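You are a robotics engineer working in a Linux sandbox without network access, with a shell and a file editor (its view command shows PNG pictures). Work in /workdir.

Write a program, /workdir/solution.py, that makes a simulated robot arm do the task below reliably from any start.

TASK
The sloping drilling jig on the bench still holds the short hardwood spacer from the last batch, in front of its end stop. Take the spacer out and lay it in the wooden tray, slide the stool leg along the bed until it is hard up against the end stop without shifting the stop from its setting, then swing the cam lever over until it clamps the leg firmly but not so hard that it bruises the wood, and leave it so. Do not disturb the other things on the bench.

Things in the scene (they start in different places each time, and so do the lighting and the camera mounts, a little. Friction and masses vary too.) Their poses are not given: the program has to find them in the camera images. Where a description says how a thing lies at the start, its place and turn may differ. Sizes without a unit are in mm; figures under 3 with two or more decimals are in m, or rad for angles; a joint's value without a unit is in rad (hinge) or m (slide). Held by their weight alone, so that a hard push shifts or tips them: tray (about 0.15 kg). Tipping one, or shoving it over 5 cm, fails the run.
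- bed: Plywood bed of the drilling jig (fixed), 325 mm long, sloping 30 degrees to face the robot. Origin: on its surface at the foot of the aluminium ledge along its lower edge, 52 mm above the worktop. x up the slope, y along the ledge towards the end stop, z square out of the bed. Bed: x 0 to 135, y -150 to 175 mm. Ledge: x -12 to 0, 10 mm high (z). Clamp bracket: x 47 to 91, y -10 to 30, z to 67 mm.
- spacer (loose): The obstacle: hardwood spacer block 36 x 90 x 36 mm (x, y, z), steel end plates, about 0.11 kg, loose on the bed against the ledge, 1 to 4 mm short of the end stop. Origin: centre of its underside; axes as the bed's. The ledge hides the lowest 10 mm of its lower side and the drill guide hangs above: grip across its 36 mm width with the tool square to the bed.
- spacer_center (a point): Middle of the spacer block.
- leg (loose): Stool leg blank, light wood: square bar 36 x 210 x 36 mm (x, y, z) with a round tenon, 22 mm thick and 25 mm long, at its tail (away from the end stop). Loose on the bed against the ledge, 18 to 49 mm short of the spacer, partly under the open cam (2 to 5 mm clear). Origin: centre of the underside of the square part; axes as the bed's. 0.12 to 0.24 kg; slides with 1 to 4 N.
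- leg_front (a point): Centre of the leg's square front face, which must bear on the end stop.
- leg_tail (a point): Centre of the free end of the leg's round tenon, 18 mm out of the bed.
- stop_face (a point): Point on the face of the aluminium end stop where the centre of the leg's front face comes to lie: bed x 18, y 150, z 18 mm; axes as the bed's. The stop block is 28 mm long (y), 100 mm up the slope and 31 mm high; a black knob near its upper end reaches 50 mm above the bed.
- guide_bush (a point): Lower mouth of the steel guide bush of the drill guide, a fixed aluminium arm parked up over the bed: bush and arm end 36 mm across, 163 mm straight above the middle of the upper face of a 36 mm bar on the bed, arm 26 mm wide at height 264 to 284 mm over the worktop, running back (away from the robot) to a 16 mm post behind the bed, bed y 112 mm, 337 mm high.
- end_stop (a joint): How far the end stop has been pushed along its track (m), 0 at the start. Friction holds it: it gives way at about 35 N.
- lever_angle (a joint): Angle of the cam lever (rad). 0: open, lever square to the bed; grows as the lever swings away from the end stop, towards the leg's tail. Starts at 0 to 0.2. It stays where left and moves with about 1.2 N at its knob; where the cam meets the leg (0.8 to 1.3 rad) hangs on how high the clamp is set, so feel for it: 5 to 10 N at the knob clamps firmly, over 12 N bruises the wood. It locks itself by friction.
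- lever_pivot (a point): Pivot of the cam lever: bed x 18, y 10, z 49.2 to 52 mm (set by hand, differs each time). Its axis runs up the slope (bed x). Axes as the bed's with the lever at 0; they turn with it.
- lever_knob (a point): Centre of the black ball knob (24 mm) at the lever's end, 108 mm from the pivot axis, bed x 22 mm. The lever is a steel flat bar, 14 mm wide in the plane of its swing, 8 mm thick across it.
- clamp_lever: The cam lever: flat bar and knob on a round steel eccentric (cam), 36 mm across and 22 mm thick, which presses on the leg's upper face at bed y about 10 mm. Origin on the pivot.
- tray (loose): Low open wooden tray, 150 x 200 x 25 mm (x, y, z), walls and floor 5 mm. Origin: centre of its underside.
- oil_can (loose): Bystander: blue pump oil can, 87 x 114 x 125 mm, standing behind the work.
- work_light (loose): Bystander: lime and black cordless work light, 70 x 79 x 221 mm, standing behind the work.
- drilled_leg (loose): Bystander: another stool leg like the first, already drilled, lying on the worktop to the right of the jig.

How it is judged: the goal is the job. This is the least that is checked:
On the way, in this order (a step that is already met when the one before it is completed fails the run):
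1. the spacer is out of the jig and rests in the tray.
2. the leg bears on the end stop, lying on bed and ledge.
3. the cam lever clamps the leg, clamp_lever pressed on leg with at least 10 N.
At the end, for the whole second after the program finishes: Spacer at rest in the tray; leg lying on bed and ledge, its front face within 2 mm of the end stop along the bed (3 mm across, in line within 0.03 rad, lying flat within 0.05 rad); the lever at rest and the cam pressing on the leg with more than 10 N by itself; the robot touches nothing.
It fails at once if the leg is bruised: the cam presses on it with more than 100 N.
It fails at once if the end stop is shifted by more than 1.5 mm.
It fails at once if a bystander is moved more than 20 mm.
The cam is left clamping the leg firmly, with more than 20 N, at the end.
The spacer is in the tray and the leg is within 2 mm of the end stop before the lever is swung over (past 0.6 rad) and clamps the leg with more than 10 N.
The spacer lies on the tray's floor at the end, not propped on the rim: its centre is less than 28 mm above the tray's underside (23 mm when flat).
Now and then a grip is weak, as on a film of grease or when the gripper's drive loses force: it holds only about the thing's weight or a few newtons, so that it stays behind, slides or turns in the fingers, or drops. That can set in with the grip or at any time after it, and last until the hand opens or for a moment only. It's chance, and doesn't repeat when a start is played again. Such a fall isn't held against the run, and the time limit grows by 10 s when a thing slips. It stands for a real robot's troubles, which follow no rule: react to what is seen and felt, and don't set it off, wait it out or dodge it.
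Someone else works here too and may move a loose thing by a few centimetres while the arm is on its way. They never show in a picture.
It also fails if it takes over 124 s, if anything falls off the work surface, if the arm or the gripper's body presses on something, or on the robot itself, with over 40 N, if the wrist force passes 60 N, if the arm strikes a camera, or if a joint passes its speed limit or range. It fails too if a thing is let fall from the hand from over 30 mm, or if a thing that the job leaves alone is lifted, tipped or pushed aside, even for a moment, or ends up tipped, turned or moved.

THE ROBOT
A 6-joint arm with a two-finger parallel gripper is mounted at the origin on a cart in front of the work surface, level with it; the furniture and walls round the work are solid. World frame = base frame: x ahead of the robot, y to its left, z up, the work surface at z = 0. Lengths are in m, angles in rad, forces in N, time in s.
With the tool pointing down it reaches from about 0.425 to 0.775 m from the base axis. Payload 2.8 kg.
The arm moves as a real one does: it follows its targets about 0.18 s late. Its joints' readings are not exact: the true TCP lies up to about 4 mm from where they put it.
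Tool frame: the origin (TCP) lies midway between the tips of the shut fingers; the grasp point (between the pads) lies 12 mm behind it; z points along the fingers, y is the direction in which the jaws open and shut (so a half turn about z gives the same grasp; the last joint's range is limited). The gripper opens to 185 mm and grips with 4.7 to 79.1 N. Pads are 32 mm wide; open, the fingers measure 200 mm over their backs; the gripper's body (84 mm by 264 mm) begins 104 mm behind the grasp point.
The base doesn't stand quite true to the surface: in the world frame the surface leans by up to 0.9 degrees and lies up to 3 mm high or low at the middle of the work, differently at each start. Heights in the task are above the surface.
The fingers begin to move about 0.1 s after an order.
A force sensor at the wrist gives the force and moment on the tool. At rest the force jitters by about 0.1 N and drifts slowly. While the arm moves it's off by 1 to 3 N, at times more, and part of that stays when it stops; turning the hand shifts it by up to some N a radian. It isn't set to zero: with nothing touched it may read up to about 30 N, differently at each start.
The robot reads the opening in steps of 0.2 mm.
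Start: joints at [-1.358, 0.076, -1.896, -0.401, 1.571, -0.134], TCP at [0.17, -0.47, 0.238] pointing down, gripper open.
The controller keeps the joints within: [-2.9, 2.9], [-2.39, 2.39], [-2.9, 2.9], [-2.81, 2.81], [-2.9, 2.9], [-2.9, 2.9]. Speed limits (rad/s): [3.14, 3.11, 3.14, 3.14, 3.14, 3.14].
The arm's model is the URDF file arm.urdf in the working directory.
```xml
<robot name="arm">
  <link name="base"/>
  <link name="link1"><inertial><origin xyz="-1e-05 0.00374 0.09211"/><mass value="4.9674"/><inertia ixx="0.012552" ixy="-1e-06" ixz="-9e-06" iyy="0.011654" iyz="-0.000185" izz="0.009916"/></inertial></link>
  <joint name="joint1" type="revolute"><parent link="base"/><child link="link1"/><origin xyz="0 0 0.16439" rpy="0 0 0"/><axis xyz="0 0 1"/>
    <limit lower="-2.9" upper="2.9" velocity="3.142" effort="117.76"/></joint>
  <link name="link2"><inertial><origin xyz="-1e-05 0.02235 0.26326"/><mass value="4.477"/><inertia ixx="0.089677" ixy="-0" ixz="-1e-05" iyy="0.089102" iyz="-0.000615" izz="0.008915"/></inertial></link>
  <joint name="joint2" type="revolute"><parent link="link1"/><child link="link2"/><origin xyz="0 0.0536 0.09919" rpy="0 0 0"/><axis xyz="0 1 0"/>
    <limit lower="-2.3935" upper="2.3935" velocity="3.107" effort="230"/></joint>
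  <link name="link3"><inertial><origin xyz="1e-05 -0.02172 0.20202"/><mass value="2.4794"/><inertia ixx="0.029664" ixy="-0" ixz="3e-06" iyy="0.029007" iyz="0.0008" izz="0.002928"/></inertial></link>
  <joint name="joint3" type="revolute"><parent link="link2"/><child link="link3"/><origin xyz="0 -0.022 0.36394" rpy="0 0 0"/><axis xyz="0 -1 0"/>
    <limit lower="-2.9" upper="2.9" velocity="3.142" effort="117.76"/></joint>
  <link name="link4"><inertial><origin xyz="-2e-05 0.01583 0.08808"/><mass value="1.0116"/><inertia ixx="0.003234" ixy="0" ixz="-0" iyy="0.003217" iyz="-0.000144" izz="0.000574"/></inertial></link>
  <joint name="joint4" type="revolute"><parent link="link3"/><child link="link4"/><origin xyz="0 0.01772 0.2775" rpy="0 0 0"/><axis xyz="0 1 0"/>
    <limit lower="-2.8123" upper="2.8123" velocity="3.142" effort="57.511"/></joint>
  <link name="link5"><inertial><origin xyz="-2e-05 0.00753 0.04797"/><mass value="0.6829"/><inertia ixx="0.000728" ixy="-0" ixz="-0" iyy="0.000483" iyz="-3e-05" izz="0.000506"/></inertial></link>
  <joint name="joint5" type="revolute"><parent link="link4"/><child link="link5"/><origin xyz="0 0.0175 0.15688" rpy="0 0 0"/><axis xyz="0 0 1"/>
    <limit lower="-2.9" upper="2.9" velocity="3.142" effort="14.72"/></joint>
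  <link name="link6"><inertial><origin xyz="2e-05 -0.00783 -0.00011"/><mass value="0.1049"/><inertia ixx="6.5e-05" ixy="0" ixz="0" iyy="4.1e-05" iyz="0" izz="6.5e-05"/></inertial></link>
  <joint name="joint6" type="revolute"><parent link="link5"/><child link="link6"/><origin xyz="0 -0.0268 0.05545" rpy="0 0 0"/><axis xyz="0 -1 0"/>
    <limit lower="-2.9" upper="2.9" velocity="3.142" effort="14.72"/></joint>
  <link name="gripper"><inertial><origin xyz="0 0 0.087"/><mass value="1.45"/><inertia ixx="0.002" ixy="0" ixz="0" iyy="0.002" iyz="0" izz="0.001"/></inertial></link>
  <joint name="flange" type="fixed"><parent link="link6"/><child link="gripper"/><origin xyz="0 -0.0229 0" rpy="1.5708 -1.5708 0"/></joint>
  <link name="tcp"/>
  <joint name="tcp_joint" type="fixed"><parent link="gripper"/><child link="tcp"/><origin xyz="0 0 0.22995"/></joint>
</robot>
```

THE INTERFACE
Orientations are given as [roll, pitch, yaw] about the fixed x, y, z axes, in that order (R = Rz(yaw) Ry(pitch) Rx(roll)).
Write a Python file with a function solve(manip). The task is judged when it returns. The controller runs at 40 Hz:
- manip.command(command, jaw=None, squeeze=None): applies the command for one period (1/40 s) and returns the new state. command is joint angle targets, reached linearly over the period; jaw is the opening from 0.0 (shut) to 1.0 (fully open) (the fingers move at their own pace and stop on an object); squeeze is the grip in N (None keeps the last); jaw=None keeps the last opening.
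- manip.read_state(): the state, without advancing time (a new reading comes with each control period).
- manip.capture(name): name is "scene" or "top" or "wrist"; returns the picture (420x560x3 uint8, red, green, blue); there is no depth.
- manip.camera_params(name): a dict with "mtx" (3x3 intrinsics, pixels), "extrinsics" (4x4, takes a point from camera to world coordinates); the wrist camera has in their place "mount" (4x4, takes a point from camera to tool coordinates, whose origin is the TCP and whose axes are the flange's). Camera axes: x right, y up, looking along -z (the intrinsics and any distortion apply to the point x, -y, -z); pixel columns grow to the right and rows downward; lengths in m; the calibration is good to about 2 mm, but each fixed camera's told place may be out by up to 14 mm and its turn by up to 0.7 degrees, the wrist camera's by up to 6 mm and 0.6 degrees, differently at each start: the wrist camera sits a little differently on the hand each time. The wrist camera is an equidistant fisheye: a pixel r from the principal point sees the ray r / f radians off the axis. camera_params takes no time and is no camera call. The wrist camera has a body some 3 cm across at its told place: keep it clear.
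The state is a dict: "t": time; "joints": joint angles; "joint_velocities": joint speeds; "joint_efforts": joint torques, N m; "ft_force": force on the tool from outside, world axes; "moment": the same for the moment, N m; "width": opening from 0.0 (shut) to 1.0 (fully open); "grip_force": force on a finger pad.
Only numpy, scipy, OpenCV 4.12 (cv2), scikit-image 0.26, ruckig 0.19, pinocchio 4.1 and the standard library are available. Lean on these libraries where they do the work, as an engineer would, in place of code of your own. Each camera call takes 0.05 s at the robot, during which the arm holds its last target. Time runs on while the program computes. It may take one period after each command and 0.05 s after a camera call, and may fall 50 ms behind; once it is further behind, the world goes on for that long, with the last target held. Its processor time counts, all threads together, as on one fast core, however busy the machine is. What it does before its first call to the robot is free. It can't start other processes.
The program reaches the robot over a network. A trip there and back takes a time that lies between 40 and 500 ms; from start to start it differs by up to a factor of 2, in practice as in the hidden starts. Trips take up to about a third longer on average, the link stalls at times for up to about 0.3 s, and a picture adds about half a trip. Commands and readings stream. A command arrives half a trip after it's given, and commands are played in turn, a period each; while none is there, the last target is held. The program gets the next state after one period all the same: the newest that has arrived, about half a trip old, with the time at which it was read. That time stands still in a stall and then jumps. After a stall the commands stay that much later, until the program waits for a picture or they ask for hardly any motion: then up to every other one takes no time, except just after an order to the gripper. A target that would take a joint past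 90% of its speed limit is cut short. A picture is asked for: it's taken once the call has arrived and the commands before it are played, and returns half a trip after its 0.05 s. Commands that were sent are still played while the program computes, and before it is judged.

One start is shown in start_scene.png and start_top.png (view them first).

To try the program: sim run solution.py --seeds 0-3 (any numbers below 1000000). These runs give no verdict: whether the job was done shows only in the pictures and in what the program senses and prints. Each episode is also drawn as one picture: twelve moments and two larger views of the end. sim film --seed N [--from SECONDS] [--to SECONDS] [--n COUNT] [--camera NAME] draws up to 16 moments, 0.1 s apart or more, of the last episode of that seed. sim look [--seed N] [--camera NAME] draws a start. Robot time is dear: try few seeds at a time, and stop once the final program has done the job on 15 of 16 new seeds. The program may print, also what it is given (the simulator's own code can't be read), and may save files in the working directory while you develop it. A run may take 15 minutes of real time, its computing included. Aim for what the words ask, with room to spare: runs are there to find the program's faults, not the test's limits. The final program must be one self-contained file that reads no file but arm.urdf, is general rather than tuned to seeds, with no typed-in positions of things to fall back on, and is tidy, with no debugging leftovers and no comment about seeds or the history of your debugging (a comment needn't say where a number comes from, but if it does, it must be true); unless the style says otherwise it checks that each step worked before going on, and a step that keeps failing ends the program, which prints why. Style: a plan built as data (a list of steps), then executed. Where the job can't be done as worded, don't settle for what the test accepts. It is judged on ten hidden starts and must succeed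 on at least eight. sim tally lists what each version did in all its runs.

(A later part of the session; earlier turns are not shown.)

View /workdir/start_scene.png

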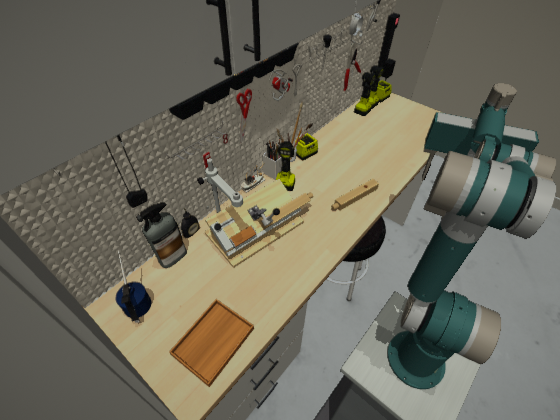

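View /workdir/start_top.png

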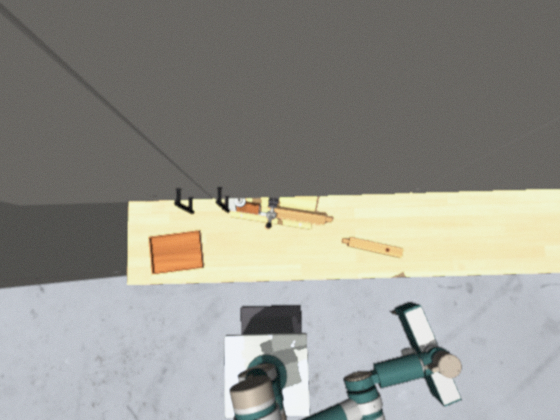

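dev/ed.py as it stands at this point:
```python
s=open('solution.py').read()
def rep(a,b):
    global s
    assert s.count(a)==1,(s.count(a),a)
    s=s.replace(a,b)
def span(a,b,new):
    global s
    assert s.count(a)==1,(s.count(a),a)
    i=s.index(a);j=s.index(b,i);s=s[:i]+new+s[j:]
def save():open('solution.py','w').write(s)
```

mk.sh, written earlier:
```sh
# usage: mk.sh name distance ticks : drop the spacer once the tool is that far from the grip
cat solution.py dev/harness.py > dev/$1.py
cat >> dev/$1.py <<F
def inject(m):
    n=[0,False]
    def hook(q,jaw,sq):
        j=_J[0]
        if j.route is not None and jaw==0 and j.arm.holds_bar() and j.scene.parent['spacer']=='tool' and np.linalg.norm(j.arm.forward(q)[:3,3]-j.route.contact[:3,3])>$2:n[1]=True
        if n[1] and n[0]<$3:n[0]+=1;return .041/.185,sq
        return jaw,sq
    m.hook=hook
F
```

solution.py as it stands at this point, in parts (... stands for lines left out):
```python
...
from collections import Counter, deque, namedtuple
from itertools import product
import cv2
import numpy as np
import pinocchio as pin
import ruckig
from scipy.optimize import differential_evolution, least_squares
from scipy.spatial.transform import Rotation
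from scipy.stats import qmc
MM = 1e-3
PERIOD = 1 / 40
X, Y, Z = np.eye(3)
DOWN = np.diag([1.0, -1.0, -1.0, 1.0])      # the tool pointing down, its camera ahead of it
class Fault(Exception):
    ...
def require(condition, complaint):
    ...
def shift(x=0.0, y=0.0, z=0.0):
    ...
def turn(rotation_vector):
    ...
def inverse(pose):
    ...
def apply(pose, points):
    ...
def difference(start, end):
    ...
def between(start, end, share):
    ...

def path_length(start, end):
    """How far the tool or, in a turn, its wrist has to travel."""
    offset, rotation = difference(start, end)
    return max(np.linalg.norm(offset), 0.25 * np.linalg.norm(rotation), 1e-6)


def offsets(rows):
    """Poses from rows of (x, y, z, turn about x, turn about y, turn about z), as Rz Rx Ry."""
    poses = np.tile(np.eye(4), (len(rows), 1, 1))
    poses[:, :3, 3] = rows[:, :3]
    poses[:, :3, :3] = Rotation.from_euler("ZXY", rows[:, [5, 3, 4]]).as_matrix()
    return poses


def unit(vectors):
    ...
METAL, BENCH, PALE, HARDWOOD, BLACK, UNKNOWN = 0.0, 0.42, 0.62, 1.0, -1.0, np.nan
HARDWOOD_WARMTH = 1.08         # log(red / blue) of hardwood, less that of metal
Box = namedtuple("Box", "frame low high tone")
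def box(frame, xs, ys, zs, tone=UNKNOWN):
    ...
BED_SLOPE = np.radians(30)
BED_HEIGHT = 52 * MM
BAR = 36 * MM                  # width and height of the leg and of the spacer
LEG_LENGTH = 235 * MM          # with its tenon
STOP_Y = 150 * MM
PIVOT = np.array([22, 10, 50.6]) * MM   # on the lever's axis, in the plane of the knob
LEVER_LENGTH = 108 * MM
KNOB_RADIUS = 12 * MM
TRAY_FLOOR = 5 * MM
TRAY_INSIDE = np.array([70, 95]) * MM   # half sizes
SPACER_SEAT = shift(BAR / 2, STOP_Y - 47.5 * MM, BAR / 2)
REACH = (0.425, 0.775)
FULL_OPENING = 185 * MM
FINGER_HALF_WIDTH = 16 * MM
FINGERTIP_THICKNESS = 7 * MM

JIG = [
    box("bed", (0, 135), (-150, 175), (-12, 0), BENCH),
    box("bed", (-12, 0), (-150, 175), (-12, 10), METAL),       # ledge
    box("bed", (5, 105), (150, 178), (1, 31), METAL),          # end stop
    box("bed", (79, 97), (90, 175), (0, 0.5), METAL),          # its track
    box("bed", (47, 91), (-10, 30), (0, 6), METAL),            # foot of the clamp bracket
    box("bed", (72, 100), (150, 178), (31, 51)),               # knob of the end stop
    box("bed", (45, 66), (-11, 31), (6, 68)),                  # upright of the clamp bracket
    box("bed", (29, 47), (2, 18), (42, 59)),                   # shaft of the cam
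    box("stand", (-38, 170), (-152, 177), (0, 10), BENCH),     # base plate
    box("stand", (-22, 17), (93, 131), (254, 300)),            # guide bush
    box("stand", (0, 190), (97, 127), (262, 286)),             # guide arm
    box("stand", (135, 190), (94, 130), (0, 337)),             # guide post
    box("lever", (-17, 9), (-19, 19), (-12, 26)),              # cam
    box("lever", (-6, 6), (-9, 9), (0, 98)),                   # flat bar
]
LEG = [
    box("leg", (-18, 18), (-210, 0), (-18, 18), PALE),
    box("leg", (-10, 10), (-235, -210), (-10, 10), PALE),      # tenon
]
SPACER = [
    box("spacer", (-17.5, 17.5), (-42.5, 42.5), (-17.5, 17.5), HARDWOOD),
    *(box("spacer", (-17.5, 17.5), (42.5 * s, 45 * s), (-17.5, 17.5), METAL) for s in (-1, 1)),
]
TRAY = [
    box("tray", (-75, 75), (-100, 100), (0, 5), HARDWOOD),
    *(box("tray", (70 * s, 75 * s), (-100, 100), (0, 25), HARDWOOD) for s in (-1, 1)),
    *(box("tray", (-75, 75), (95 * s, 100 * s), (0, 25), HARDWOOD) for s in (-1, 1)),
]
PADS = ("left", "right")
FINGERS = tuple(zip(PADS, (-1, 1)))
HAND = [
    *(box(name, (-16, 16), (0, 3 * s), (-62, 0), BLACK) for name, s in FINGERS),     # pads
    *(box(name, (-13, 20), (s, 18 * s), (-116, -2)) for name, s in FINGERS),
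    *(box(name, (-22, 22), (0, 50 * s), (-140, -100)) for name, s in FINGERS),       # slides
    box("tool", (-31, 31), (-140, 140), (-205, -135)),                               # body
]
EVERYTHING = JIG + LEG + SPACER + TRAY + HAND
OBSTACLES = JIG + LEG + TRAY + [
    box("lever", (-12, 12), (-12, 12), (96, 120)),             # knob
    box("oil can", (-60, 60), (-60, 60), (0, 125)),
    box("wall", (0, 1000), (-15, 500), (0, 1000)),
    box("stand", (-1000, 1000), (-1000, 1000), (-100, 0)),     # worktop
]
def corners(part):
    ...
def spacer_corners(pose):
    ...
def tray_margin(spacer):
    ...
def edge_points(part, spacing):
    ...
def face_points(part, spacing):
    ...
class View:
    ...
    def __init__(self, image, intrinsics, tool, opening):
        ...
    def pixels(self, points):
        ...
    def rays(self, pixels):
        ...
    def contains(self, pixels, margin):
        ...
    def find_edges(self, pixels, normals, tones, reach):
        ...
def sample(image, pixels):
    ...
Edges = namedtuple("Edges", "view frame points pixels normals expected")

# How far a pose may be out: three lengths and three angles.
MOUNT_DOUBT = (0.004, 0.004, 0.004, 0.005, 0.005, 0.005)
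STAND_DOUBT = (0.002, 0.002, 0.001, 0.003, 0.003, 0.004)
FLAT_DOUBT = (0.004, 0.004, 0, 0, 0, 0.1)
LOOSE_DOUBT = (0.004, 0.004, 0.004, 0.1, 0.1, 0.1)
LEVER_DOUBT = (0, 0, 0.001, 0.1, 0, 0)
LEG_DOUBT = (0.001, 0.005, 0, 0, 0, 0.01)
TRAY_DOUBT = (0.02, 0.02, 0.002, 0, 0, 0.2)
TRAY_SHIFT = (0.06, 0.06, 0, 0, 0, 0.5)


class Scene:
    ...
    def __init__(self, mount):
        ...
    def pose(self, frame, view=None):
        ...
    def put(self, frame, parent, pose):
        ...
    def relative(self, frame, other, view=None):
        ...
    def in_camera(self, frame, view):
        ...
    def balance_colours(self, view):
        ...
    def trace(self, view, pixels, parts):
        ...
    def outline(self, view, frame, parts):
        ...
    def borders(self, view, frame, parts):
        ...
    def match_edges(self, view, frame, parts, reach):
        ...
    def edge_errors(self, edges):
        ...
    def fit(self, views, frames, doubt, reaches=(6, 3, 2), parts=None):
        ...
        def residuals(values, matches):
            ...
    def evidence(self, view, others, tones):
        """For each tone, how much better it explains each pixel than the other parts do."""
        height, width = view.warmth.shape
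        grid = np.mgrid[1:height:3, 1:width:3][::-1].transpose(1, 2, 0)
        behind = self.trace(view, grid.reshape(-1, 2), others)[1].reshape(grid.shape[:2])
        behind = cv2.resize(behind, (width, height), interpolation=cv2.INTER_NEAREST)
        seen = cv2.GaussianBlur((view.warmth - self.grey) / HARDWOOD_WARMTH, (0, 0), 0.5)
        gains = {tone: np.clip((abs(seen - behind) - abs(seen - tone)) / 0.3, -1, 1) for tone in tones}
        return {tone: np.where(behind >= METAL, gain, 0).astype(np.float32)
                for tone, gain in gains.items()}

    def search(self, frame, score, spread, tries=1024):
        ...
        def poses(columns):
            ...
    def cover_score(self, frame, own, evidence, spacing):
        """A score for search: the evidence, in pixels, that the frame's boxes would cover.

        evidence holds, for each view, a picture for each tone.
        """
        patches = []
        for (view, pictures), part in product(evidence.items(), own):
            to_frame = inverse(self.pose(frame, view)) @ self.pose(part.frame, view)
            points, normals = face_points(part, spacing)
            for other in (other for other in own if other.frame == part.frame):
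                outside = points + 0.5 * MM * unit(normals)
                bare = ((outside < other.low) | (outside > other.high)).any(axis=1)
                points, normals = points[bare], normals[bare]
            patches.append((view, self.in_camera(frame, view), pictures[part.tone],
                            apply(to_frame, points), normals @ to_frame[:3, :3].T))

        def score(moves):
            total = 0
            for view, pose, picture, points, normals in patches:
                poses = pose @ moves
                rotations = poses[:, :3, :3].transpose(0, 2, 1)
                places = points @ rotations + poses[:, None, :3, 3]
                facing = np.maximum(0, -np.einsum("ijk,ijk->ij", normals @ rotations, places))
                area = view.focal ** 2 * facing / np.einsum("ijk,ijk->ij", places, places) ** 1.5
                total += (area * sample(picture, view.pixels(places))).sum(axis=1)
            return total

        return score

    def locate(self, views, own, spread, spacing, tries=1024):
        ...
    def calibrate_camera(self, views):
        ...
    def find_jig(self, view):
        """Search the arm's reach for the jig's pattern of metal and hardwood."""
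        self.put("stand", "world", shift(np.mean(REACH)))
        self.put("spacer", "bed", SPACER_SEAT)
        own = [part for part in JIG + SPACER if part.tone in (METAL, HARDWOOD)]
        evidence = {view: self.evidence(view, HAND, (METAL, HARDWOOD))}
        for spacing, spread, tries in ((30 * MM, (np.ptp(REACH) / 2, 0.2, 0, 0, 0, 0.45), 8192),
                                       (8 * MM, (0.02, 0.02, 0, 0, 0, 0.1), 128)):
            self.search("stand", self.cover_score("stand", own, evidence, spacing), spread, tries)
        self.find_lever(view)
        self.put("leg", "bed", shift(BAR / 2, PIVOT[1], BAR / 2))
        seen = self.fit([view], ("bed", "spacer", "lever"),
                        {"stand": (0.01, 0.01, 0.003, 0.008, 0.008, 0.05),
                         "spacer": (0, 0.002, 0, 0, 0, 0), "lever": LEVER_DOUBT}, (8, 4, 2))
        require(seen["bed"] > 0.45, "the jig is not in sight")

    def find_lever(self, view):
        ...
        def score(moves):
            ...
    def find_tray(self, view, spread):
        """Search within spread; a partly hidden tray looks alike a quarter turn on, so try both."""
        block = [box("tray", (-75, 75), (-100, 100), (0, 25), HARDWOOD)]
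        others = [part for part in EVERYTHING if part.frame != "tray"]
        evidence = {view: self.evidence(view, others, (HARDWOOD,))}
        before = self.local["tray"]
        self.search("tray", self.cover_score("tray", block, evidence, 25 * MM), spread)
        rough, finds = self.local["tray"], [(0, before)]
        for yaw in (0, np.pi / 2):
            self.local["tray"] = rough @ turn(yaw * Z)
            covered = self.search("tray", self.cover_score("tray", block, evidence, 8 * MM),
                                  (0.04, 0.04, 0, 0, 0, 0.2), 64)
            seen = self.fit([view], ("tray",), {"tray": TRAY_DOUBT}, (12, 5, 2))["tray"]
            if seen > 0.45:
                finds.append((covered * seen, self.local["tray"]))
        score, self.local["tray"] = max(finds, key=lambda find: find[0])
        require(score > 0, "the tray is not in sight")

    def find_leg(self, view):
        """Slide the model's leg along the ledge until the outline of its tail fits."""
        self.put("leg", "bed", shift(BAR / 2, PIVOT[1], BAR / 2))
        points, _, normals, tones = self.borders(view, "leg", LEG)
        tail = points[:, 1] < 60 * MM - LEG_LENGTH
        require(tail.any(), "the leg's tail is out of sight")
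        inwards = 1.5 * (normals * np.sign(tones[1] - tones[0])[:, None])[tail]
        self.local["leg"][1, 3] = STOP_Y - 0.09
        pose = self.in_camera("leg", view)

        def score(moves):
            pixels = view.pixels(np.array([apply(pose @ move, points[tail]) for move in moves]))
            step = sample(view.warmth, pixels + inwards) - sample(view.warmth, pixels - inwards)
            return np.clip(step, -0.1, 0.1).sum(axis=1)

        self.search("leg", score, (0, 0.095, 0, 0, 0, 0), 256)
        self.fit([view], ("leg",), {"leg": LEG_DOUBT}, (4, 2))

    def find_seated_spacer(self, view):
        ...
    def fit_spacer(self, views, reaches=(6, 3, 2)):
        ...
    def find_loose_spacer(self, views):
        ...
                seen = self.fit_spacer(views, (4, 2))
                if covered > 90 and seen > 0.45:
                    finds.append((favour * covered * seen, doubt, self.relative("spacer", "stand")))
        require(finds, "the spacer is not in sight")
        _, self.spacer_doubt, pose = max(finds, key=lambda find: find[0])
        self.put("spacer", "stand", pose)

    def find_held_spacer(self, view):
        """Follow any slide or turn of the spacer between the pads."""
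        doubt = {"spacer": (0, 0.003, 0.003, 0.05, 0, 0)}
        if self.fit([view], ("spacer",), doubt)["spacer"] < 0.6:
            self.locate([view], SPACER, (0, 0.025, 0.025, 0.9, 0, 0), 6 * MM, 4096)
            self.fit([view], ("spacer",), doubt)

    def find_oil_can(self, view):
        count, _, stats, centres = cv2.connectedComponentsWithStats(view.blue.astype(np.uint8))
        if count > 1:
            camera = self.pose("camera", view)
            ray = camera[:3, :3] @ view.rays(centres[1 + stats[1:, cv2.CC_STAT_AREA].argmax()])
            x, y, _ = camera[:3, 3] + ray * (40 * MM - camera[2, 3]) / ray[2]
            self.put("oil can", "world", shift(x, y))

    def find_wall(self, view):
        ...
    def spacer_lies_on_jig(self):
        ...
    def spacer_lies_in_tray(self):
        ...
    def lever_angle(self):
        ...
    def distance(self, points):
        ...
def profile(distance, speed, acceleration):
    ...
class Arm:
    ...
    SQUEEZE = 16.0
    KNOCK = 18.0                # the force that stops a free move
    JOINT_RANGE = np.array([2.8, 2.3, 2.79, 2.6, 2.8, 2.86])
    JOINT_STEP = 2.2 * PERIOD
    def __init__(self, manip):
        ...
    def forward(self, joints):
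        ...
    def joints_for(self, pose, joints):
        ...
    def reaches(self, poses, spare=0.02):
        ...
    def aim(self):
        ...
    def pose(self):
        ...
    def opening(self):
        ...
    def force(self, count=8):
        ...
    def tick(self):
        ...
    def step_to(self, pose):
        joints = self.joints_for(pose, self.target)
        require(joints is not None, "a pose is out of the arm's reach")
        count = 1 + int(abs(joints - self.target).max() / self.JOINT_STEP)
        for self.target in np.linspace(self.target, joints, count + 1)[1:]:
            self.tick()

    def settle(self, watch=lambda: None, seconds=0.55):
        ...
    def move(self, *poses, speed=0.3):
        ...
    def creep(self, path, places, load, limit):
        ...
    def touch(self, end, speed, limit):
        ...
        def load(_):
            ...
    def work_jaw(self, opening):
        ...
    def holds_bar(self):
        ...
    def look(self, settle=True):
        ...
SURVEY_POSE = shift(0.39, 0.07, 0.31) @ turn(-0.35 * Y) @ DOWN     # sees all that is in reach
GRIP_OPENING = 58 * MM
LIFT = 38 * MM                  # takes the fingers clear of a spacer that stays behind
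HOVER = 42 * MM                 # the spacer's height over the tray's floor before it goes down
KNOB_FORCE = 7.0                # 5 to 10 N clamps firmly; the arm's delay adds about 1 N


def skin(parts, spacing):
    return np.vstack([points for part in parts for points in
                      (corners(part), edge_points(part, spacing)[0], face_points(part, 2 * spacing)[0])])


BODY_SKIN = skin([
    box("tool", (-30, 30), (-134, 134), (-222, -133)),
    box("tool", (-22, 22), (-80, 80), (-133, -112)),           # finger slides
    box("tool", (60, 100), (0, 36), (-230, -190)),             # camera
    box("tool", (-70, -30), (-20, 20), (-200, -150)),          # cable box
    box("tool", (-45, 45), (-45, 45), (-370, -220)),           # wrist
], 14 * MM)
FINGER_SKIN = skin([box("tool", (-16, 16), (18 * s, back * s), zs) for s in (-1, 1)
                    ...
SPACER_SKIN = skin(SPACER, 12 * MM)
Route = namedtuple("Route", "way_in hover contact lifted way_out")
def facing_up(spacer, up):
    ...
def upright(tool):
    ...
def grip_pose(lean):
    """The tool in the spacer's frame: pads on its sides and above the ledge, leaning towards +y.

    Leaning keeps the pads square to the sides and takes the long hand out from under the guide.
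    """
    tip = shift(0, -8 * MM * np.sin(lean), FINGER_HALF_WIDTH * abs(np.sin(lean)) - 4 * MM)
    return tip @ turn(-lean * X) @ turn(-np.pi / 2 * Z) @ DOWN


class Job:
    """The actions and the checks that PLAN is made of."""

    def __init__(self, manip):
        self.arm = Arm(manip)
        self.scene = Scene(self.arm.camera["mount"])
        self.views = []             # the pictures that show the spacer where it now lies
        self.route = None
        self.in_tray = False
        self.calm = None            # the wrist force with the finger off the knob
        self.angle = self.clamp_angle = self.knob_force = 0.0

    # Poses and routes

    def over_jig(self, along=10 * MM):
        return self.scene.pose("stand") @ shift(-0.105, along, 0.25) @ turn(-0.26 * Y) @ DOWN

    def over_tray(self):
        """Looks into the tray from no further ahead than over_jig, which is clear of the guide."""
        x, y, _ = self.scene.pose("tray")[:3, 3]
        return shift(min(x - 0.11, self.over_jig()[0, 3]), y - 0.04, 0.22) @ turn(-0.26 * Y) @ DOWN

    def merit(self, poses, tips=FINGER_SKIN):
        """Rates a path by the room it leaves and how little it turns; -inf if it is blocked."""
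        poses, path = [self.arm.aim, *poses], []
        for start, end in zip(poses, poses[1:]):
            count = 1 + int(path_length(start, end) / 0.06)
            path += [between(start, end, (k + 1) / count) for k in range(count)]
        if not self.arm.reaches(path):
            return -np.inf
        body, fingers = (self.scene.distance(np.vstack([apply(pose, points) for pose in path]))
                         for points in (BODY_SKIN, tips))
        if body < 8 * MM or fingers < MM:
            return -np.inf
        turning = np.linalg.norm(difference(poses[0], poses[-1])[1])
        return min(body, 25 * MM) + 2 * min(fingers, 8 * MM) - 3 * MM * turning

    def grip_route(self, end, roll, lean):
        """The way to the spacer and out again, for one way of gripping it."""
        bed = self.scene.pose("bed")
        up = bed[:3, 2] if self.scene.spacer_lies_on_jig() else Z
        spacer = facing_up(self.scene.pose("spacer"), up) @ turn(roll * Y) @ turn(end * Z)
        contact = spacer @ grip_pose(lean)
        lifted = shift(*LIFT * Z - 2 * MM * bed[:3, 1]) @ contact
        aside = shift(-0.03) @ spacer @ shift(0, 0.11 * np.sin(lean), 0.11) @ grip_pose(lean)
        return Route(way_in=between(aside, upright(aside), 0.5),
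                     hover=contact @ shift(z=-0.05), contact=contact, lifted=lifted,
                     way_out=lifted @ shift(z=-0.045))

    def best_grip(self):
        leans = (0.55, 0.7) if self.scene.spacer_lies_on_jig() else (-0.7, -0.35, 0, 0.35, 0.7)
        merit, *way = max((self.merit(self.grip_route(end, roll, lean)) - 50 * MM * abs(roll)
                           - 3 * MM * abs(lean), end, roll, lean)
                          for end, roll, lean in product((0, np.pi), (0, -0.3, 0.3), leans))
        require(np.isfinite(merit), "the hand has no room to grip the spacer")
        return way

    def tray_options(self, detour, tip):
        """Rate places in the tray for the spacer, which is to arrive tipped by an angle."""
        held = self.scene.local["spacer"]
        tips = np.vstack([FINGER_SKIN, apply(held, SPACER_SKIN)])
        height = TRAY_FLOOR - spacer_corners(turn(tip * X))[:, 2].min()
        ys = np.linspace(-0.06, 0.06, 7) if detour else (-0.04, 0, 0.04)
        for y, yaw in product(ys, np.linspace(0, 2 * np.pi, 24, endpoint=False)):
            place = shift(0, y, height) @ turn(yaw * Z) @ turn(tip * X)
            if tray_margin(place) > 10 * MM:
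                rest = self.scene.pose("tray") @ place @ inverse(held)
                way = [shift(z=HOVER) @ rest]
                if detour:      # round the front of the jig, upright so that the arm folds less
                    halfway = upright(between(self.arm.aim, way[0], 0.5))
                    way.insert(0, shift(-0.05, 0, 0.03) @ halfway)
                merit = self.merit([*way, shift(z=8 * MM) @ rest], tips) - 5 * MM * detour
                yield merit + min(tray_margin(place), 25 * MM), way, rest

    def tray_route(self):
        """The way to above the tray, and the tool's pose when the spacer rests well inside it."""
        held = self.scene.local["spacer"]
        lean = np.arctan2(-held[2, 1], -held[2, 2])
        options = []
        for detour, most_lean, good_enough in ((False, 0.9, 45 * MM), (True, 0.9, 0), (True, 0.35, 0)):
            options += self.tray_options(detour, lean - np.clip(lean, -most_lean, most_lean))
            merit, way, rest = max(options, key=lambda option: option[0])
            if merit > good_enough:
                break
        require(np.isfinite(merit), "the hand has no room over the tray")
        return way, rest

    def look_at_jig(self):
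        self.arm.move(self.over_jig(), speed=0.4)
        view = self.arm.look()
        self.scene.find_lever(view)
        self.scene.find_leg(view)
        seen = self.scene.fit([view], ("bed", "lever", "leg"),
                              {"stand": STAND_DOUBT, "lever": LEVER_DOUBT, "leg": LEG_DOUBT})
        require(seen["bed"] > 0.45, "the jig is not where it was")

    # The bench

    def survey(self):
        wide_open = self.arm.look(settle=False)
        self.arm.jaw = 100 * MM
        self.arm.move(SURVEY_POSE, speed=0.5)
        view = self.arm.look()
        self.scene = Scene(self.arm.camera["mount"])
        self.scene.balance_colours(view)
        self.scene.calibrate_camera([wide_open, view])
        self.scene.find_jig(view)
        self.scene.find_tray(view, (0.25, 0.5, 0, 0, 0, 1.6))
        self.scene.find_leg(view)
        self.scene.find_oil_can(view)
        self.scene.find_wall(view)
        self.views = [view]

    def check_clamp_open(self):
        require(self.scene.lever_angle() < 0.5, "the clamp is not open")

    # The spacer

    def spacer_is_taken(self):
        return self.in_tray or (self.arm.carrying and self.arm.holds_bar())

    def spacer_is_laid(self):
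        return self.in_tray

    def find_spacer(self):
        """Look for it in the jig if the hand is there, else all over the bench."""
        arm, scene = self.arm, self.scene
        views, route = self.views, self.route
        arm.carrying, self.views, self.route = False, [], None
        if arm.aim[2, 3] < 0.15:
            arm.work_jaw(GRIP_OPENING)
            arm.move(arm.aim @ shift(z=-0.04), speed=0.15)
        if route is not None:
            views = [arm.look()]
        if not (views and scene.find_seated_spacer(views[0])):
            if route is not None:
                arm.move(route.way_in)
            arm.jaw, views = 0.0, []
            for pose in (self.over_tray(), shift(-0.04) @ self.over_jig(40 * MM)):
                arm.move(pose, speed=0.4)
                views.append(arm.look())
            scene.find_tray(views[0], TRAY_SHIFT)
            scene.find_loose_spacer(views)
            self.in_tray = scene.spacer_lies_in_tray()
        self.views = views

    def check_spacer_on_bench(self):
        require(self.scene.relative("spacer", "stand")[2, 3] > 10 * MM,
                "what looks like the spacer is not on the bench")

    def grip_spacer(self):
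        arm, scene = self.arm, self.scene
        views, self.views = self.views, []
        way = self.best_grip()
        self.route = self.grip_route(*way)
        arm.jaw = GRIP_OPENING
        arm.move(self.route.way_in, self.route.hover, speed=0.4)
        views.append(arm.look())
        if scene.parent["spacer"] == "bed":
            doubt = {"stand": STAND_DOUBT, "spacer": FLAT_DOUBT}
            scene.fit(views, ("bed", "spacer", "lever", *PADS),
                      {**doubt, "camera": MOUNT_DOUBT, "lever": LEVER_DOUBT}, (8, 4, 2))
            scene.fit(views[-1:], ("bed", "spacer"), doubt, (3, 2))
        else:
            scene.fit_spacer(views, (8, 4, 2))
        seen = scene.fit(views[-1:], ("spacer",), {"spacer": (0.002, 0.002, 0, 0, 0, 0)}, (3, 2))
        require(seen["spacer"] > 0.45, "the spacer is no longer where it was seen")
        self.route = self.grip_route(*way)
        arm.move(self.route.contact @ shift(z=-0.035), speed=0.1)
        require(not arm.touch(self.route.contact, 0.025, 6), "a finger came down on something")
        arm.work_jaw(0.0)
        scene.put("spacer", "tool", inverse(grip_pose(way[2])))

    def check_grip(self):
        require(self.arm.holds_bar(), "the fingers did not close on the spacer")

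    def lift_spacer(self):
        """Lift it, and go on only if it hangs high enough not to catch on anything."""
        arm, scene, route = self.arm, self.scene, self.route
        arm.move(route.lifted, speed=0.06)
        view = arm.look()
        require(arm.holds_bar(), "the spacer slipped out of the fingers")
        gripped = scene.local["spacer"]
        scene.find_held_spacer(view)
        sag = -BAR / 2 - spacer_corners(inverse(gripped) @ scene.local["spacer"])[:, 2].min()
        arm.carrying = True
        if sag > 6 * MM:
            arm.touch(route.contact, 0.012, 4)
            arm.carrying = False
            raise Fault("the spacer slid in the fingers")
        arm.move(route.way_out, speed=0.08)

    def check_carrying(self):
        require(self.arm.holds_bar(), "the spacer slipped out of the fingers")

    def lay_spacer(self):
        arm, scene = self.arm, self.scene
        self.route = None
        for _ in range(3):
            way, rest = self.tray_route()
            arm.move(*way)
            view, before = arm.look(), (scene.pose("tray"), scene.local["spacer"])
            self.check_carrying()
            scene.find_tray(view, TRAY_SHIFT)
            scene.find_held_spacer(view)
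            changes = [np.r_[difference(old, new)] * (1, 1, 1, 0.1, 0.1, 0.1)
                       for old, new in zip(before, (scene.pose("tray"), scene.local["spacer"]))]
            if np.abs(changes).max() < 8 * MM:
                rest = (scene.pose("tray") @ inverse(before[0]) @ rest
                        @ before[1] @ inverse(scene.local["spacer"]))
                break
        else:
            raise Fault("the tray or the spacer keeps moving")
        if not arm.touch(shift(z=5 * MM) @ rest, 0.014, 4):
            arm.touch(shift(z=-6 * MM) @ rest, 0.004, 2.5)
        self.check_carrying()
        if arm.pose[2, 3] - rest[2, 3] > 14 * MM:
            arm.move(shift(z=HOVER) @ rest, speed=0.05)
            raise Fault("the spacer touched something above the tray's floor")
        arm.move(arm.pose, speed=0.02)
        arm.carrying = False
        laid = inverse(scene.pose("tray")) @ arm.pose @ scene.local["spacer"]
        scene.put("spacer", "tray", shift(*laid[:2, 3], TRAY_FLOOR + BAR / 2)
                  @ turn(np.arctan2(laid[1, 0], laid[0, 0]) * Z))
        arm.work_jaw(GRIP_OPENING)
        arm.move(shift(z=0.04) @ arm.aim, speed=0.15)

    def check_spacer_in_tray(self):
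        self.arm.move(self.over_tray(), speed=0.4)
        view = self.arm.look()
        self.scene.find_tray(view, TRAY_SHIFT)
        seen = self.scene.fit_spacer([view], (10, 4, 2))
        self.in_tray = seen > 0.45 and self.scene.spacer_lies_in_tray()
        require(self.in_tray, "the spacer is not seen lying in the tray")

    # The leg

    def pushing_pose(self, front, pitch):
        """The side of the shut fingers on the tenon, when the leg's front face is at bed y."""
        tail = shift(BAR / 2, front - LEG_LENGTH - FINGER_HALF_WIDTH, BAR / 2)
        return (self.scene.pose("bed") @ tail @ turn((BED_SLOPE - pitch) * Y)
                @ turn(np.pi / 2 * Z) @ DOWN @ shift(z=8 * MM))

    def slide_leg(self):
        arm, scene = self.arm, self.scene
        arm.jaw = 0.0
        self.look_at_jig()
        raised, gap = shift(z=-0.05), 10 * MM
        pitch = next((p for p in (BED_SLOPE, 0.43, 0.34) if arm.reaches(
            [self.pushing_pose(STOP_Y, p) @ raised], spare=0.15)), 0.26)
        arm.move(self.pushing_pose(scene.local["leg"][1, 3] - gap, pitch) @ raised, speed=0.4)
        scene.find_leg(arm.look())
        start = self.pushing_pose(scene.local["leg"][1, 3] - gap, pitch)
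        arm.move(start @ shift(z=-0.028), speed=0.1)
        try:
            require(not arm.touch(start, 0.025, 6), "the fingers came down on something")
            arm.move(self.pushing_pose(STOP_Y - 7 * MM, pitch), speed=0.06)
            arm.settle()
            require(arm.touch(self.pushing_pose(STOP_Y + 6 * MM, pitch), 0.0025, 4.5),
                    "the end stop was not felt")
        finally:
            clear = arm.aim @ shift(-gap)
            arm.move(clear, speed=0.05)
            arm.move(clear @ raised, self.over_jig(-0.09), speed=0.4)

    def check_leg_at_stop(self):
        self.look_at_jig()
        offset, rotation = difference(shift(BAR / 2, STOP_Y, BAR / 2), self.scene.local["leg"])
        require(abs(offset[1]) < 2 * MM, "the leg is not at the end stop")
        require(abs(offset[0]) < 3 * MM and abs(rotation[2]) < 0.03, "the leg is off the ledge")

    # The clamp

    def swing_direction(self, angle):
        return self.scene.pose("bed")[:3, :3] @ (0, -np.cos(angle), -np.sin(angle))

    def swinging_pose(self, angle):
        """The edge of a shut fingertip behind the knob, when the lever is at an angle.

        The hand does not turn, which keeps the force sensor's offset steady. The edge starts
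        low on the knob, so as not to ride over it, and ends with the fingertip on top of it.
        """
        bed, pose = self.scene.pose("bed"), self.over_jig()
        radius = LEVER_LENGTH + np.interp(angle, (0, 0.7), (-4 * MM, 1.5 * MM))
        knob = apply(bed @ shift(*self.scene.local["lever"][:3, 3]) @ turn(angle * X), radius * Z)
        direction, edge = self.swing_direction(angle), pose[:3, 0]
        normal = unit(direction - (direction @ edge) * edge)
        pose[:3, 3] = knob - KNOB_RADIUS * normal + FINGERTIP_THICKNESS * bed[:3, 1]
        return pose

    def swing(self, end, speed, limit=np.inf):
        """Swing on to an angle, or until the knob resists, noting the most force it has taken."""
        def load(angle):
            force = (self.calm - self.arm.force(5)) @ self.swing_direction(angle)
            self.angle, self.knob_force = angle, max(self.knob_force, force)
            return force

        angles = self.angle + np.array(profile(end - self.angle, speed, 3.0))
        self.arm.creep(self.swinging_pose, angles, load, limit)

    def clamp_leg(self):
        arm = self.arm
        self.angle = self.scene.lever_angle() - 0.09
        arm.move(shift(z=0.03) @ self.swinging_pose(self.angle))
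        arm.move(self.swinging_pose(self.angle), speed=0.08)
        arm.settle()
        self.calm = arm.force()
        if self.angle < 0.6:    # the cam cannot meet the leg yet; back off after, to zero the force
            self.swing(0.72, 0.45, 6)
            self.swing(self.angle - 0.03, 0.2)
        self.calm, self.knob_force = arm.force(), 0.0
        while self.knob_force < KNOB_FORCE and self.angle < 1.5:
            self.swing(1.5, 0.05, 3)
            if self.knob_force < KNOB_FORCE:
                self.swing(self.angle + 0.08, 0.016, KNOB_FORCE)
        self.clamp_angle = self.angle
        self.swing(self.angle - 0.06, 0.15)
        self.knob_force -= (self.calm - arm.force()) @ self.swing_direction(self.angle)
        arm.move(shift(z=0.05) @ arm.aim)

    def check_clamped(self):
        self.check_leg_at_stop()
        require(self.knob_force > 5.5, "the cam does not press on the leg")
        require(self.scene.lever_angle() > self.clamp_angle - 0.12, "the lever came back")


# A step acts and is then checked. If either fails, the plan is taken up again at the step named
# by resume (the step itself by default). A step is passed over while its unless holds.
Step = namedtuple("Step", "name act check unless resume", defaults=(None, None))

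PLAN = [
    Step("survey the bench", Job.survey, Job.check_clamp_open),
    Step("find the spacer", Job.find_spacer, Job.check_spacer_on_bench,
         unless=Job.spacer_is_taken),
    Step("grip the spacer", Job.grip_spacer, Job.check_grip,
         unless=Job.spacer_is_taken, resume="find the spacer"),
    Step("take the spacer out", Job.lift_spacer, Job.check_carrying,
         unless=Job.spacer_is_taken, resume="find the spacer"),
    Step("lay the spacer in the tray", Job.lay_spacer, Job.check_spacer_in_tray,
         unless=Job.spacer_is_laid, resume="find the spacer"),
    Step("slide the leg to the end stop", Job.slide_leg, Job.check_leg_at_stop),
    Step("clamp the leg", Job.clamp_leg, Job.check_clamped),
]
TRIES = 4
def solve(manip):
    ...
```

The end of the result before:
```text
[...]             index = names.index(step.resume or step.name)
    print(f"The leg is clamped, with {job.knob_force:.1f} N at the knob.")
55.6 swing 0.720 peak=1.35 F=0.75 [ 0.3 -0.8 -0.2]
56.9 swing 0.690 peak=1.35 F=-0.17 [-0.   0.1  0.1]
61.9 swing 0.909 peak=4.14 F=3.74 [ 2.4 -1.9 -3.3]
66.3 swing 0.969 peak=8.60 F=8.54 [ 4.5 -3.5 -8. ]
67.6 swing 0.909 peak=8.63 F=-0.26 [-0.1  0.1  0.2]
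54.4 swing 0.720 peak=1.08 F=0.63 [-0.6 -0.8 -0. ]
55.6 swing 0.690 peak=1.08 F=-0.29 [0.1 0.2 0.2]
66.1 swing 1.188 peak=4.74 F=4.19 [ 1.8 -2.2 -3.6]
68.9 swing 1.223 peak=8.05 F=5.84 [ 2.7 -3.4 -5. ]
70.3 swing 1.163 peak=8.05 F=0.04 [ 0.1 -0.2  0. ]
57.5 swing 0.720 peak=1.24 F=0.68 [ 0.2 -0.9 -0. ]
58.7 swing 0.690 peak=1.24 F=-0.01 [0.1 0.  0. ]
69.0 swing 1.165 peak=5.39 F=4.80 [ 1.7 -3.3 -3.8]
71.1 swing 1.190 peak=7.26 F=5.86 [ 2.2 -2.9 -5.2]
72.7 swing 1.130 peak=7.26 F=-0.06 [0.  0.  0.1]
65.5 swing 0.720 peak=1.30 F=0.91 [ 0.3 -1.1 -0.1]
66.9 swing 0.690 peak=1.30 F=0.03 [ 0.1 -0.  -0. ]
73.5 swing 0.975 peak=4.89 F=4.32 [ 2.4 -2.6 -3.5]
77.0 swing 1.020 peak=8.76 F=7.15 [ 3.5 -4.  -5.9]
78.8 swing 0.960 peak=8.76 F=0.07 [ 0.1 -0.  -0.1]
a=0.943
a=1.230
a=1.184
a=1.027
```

```bash
cd /workdir; python - <<'E'
import sys;sys.path[:0]=['dev']
from ed import *
rep('''        self.put("leg", "bed", shift(BAR / 2, PIVOT[1], BAR / 2))
        points, _, normals''','''        points, _, normals''')
rep('''        self.local["leg"][1, 3] = STOP_Y - 0.09
''','''        self.put("leg", "bed", shift(y=-0.09) @ LEG_SEAT)
''')
rep('SPACER_SEAT = shift(BAR / 2, STOP_Y - 47.5 * MM, BAR / 2)\nREACH = (0.425, 0.775)\n','LEG_SEAT = shift(BAR / 2, STOP_Y, BAR / 2)      # in the bed\'s frame\nSPACER_SEAT = shift(y=-47.5 * MM) @ LEG_SEAT\nREACH = (0.425, 0.775)\n')
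rep('difference(shift(BAR / 2, STOP_Y, BAR / 2), self','difference(LEG_SEAT, self')
span('    def find_held_spacer','    def find_oil_can','''    def find_held_spacer(self, view):
        """Follow any slide or turn of the spacer between the pads; False if it is not seen."""
        doubt, before = {"spacer": HELD_DOUBT}, self.local["spacer"]
        if self.fit([view], ("spacer",), doubt)["spacer"] < 0.6:
            self.locate([view], SPACER, (0, 0.025, 0.025, 0.9, 0, 0), 6 * MM, 4096)
            if self.fit([view], ("spacer",), doubt)["spacer"] < 0.45:
                self.local["spacer"] = before
                return False
        return True

''')
rep('LEVER_DOUBT = (0, 0','HELD_DOUBT = (0, 0.003, 0.003, 0.05, 0, 0)\nLEVER_DOUBT = (0, 0')
rep('''    def find_oil_can(self, view):
''','''    def find_oil_can(self, view):
        """Note the largest blue patch as a place to keep away from."""
''')
rep('''        for self.target in np.linspace(self.target, joints, count + 1)[1:]:
''','''        for target in np.linspace(self.target, joints, count + 1)[1:]:
            self.target = target
''')
rep('''        """Look for it in the jig if the hand is there, else all over the bench."""
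        arm, scene = self.arm, self.scene
        views, route = self.views, self.route
        arm.carrying, self.views, self.route = False, [], None
        if arm.aim[2, 3] < 0.15:
            arm.work_jaw(GRIP_OPENING)
            arm.move(arm.aim @ shift(z=-0.04), speed=0.15)
''','''        """Look for it in the jig if the hand is there, else all over the bench."""
        arm, scene = self.arm, self.scene
        self.free_hand()
        views, route = self.views, self.route
        self.views, self.route = [], None
''')
rep('''    def find_spacer(self):''','''    def free_hand(self):
        """After a grip that went wrong, set down what is still held, let go and draw back."""
        arm = self.arm
        arm.carrying = arm.holds_bar() and self.route is not None
        if arm.carrying:
            arm.touch(self.route.contact, 0.012, 4)
            arm.carrying = False
        if arm.aim[2, 3] < 0.18:
            arm.work_jaw(GRIP_OPENING)
            arm.move(arm.aim @ shift(z=-0.04), speed=0.15)

    def find_spacer(self):''')
span('''        scene.find_held_spacer(view)
        sag =''','        arm.move(route.way_out','''        require(scene.find_held_spacer(view), "the spacer is not seen between the fingers")
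        sag = -BAR / 2 - spacer_corners(inverse(gripped) @ scene.local["spacer"])[:, 2].min()
        require(sag < 6 * MM, "the spacer slid in the fingers")
        arm.carrying = True
''')
span('    def lay_spacer(self):','        arm.move(arm.pose, speed=0.02)','''    def review_resting_place(self):
        """Look at the tray and the spacer again; False if either has moved too far to adjust for."""
        scene = self.scene
        view, tray, held = self.arm.look(), scene.pose("tray"), scene.local["spacer"]
        self.check_carrying()
        scene.find_tray(view, TRAY_SHIFT)
        scene.find_held_spacer(view)
        new_tray, new_held = scene.pose("tray"), scene.local["spacer"]
        self.rest = new_tray @ inverse(tray) @ self.rest @ held @ inverse(new_held)
        return close(tray, new_tray) and close(held, new_held)

    def carry_spacer(self):
        self.route = None
        way, self.rest = self.tray_route()
        self.arm.move(*way)

    def check_over_tray(self):
        require(self.review_resting_place(), "the tray or the spacer has moved")

    def lay_spacer(self):
        arm, scene, rest = self.arm, self.scene, self.rest
        if not arm.touch(shift(z=5 * MM) @ rest, 0.014, 4):
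            arm.touch(shift(z=-6 * MM) @ rest, 0.004, 2.5)
        self.check_carrying()
        if arm.pose[2, 3] - rest[2, 3] > 14 * MM and not self.review_resting_place():
            arm.move(shift(z=0.03) @ arm.aim, speed=0.05)
            raise Fault("the spacer touched something above the tray's floor")
''')
rep('''    Step("lay the spacer in the tray"''','''    Step("carry the spacer to the tray", Job.carry_spacer, Job.check_over_tray,
         unless=Job.spacer_is_laid, resume="find the spacer"),
    Step("lay the spacer in the tray"''')
rep('''def offsets(rows)''','''def close(one, other):
    offset, rotation = difference(one, other)
    return abs(offset).max() < 8 * MM and abs(rotation).max() < 0.08


def offsets(rows)''')
rep('''        self.route = None
        self.in_tray = False
''','''        self.route = None           # set while the hand is at the place of a grip
        self.rest = None            # the tool's pose when the spacer rests in the tray
        self.in_tray = False
''')
rep('''        gains = {tone: np.clip((abs(seen - behind) - abs(seen - tone)) / 0.3, -1, 1) for tone in tones}
        return {tone: np.where(behind >= METAL, gain, 0).astype(np.float32)
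''','''        gains = {tone: (abs(seen - behind) - abs(seen - tone)) / 0.3 for tone in tones}
        return {tone: np.where(behind >= METAL, gain.clip(-1, 1), 0).astype(np.float32)
''')
span('def skin(parts','\n\nBODY_SKIN','''def skin(parts, spacing):
    """Points over the surface of some boxes, for telling how near they come to things."""
    return np.vstack([np.vstack([corners(part), edge_points(part, spacing)[0],
                                 face_points(part, 2 * spacing)[0]]) for part in parts])
''')
rep('''        for detour, most_lean, good_enough in ((False, 0.9, 45 * MM), (True, 0.9, 0), (True, 0.35, 0)):''','''        for detour, most_lean, enough in ((False, 0.9, 45 * MM), (True, 0.9, 0), (True, 0.35, 0)):''')
rep('merit > good_enough','merit > enough')
rep('''    def best_grip(self):
''','''    def best_grip(self):
        """The (end, roll, lean) of the grip that leaves the hand most room."""
''')
rep('to_frame = inverse(self.pose(frame, view)) @ self.pose(part.frame, view)','to_frame = self.relative(part.frame, frame, view)')
rep('''    def over_jig(self, along=10 * MM):
''','''    def over_jig(self, along=10 * MM):
        """Looks at the whole jig from above and in front of the lever's knob."""
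''')
rep('TRIES = 4','TRIES = 5')
rep('"""Search within spread; a partly hidden tray looks alike a quarter turn on, so try both."""','"""Search within spread. Partly hidden, it looks alike a quarter turn on, so try both."""')
rep('"""Look at the tray and the spacer again; False if either has moved too far to adjust for."""','"""Look at tray and spacer again; False if either has moved too far to adjust for."""')
save()
E
awk 'length>100{print FILENAME": "FNR}' solution.py
bash dev/mk.sh slipA 0.03 3; bash dev/mk.sh slipB 0.16 3; sed -i 's/return .041\/.185,sq/return .0368\/.185,4.7/' dev/slip[AB].py; sim run dev/slipA.py --seeds 103; sim run dev/slipB.py --seeds 10
```

```text
seed 103: ran (77.8 s, 1.96 s of it while the program computed)
  peaks (forces smoothed over 0.04 s; joint_speed as a share of its limit): {'wrist_N': 10.6, 'joint_speed': 0.59}; upsets: ['tray was moved 18 mm at 7.7 s']
  printed:
      4.1 s  done: survey the bench
      4.1 s  done: find the spacer
     13.2 s  done: grip the spacer
     16.1 s  done: take the spacer out
     19.5 s  could not carry the spacer to the tray: the tray or the spacer has moved
     22.5 s  done: carry the spacer to the tray
     33.0 s  done: lay the spacer in the tray
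     54.3 s  done: slide the leg to the end stop
     76.2 s  done: clamp the leg
    The leg is clamped, with 7.5 N at the knob.
    record 20
seed 103 drawn, picture: /workdir/pics/film_30_103.png
1 run
seed 10: ran (80.97 s, 1.71 s of it while the program computed)
  peaks (forces smoothed over 0.04 s; joint_speed as a share of its limit): {'wrist_N': 10.53, 'joint_speed': 0.64}
  printed:
      4.1 s  done: survey the bench
      4.1 s  done: find the spacer
     13.3 s  done: grip the spacer
     16.4 s  done: take the spacer out
     20.3 s  done: carry the spacer to the tray
     31.2 s  done: lay the spacer in the tray
     53.7 s  done: slide the leg to the end stop
     79.3 s  done: clamp the leg
    The leg is clamped, with 8.9 N at the knob.
    record 21
seed 10 drawn, picture: /workdir/pics/film_31_10.png
1 run
```

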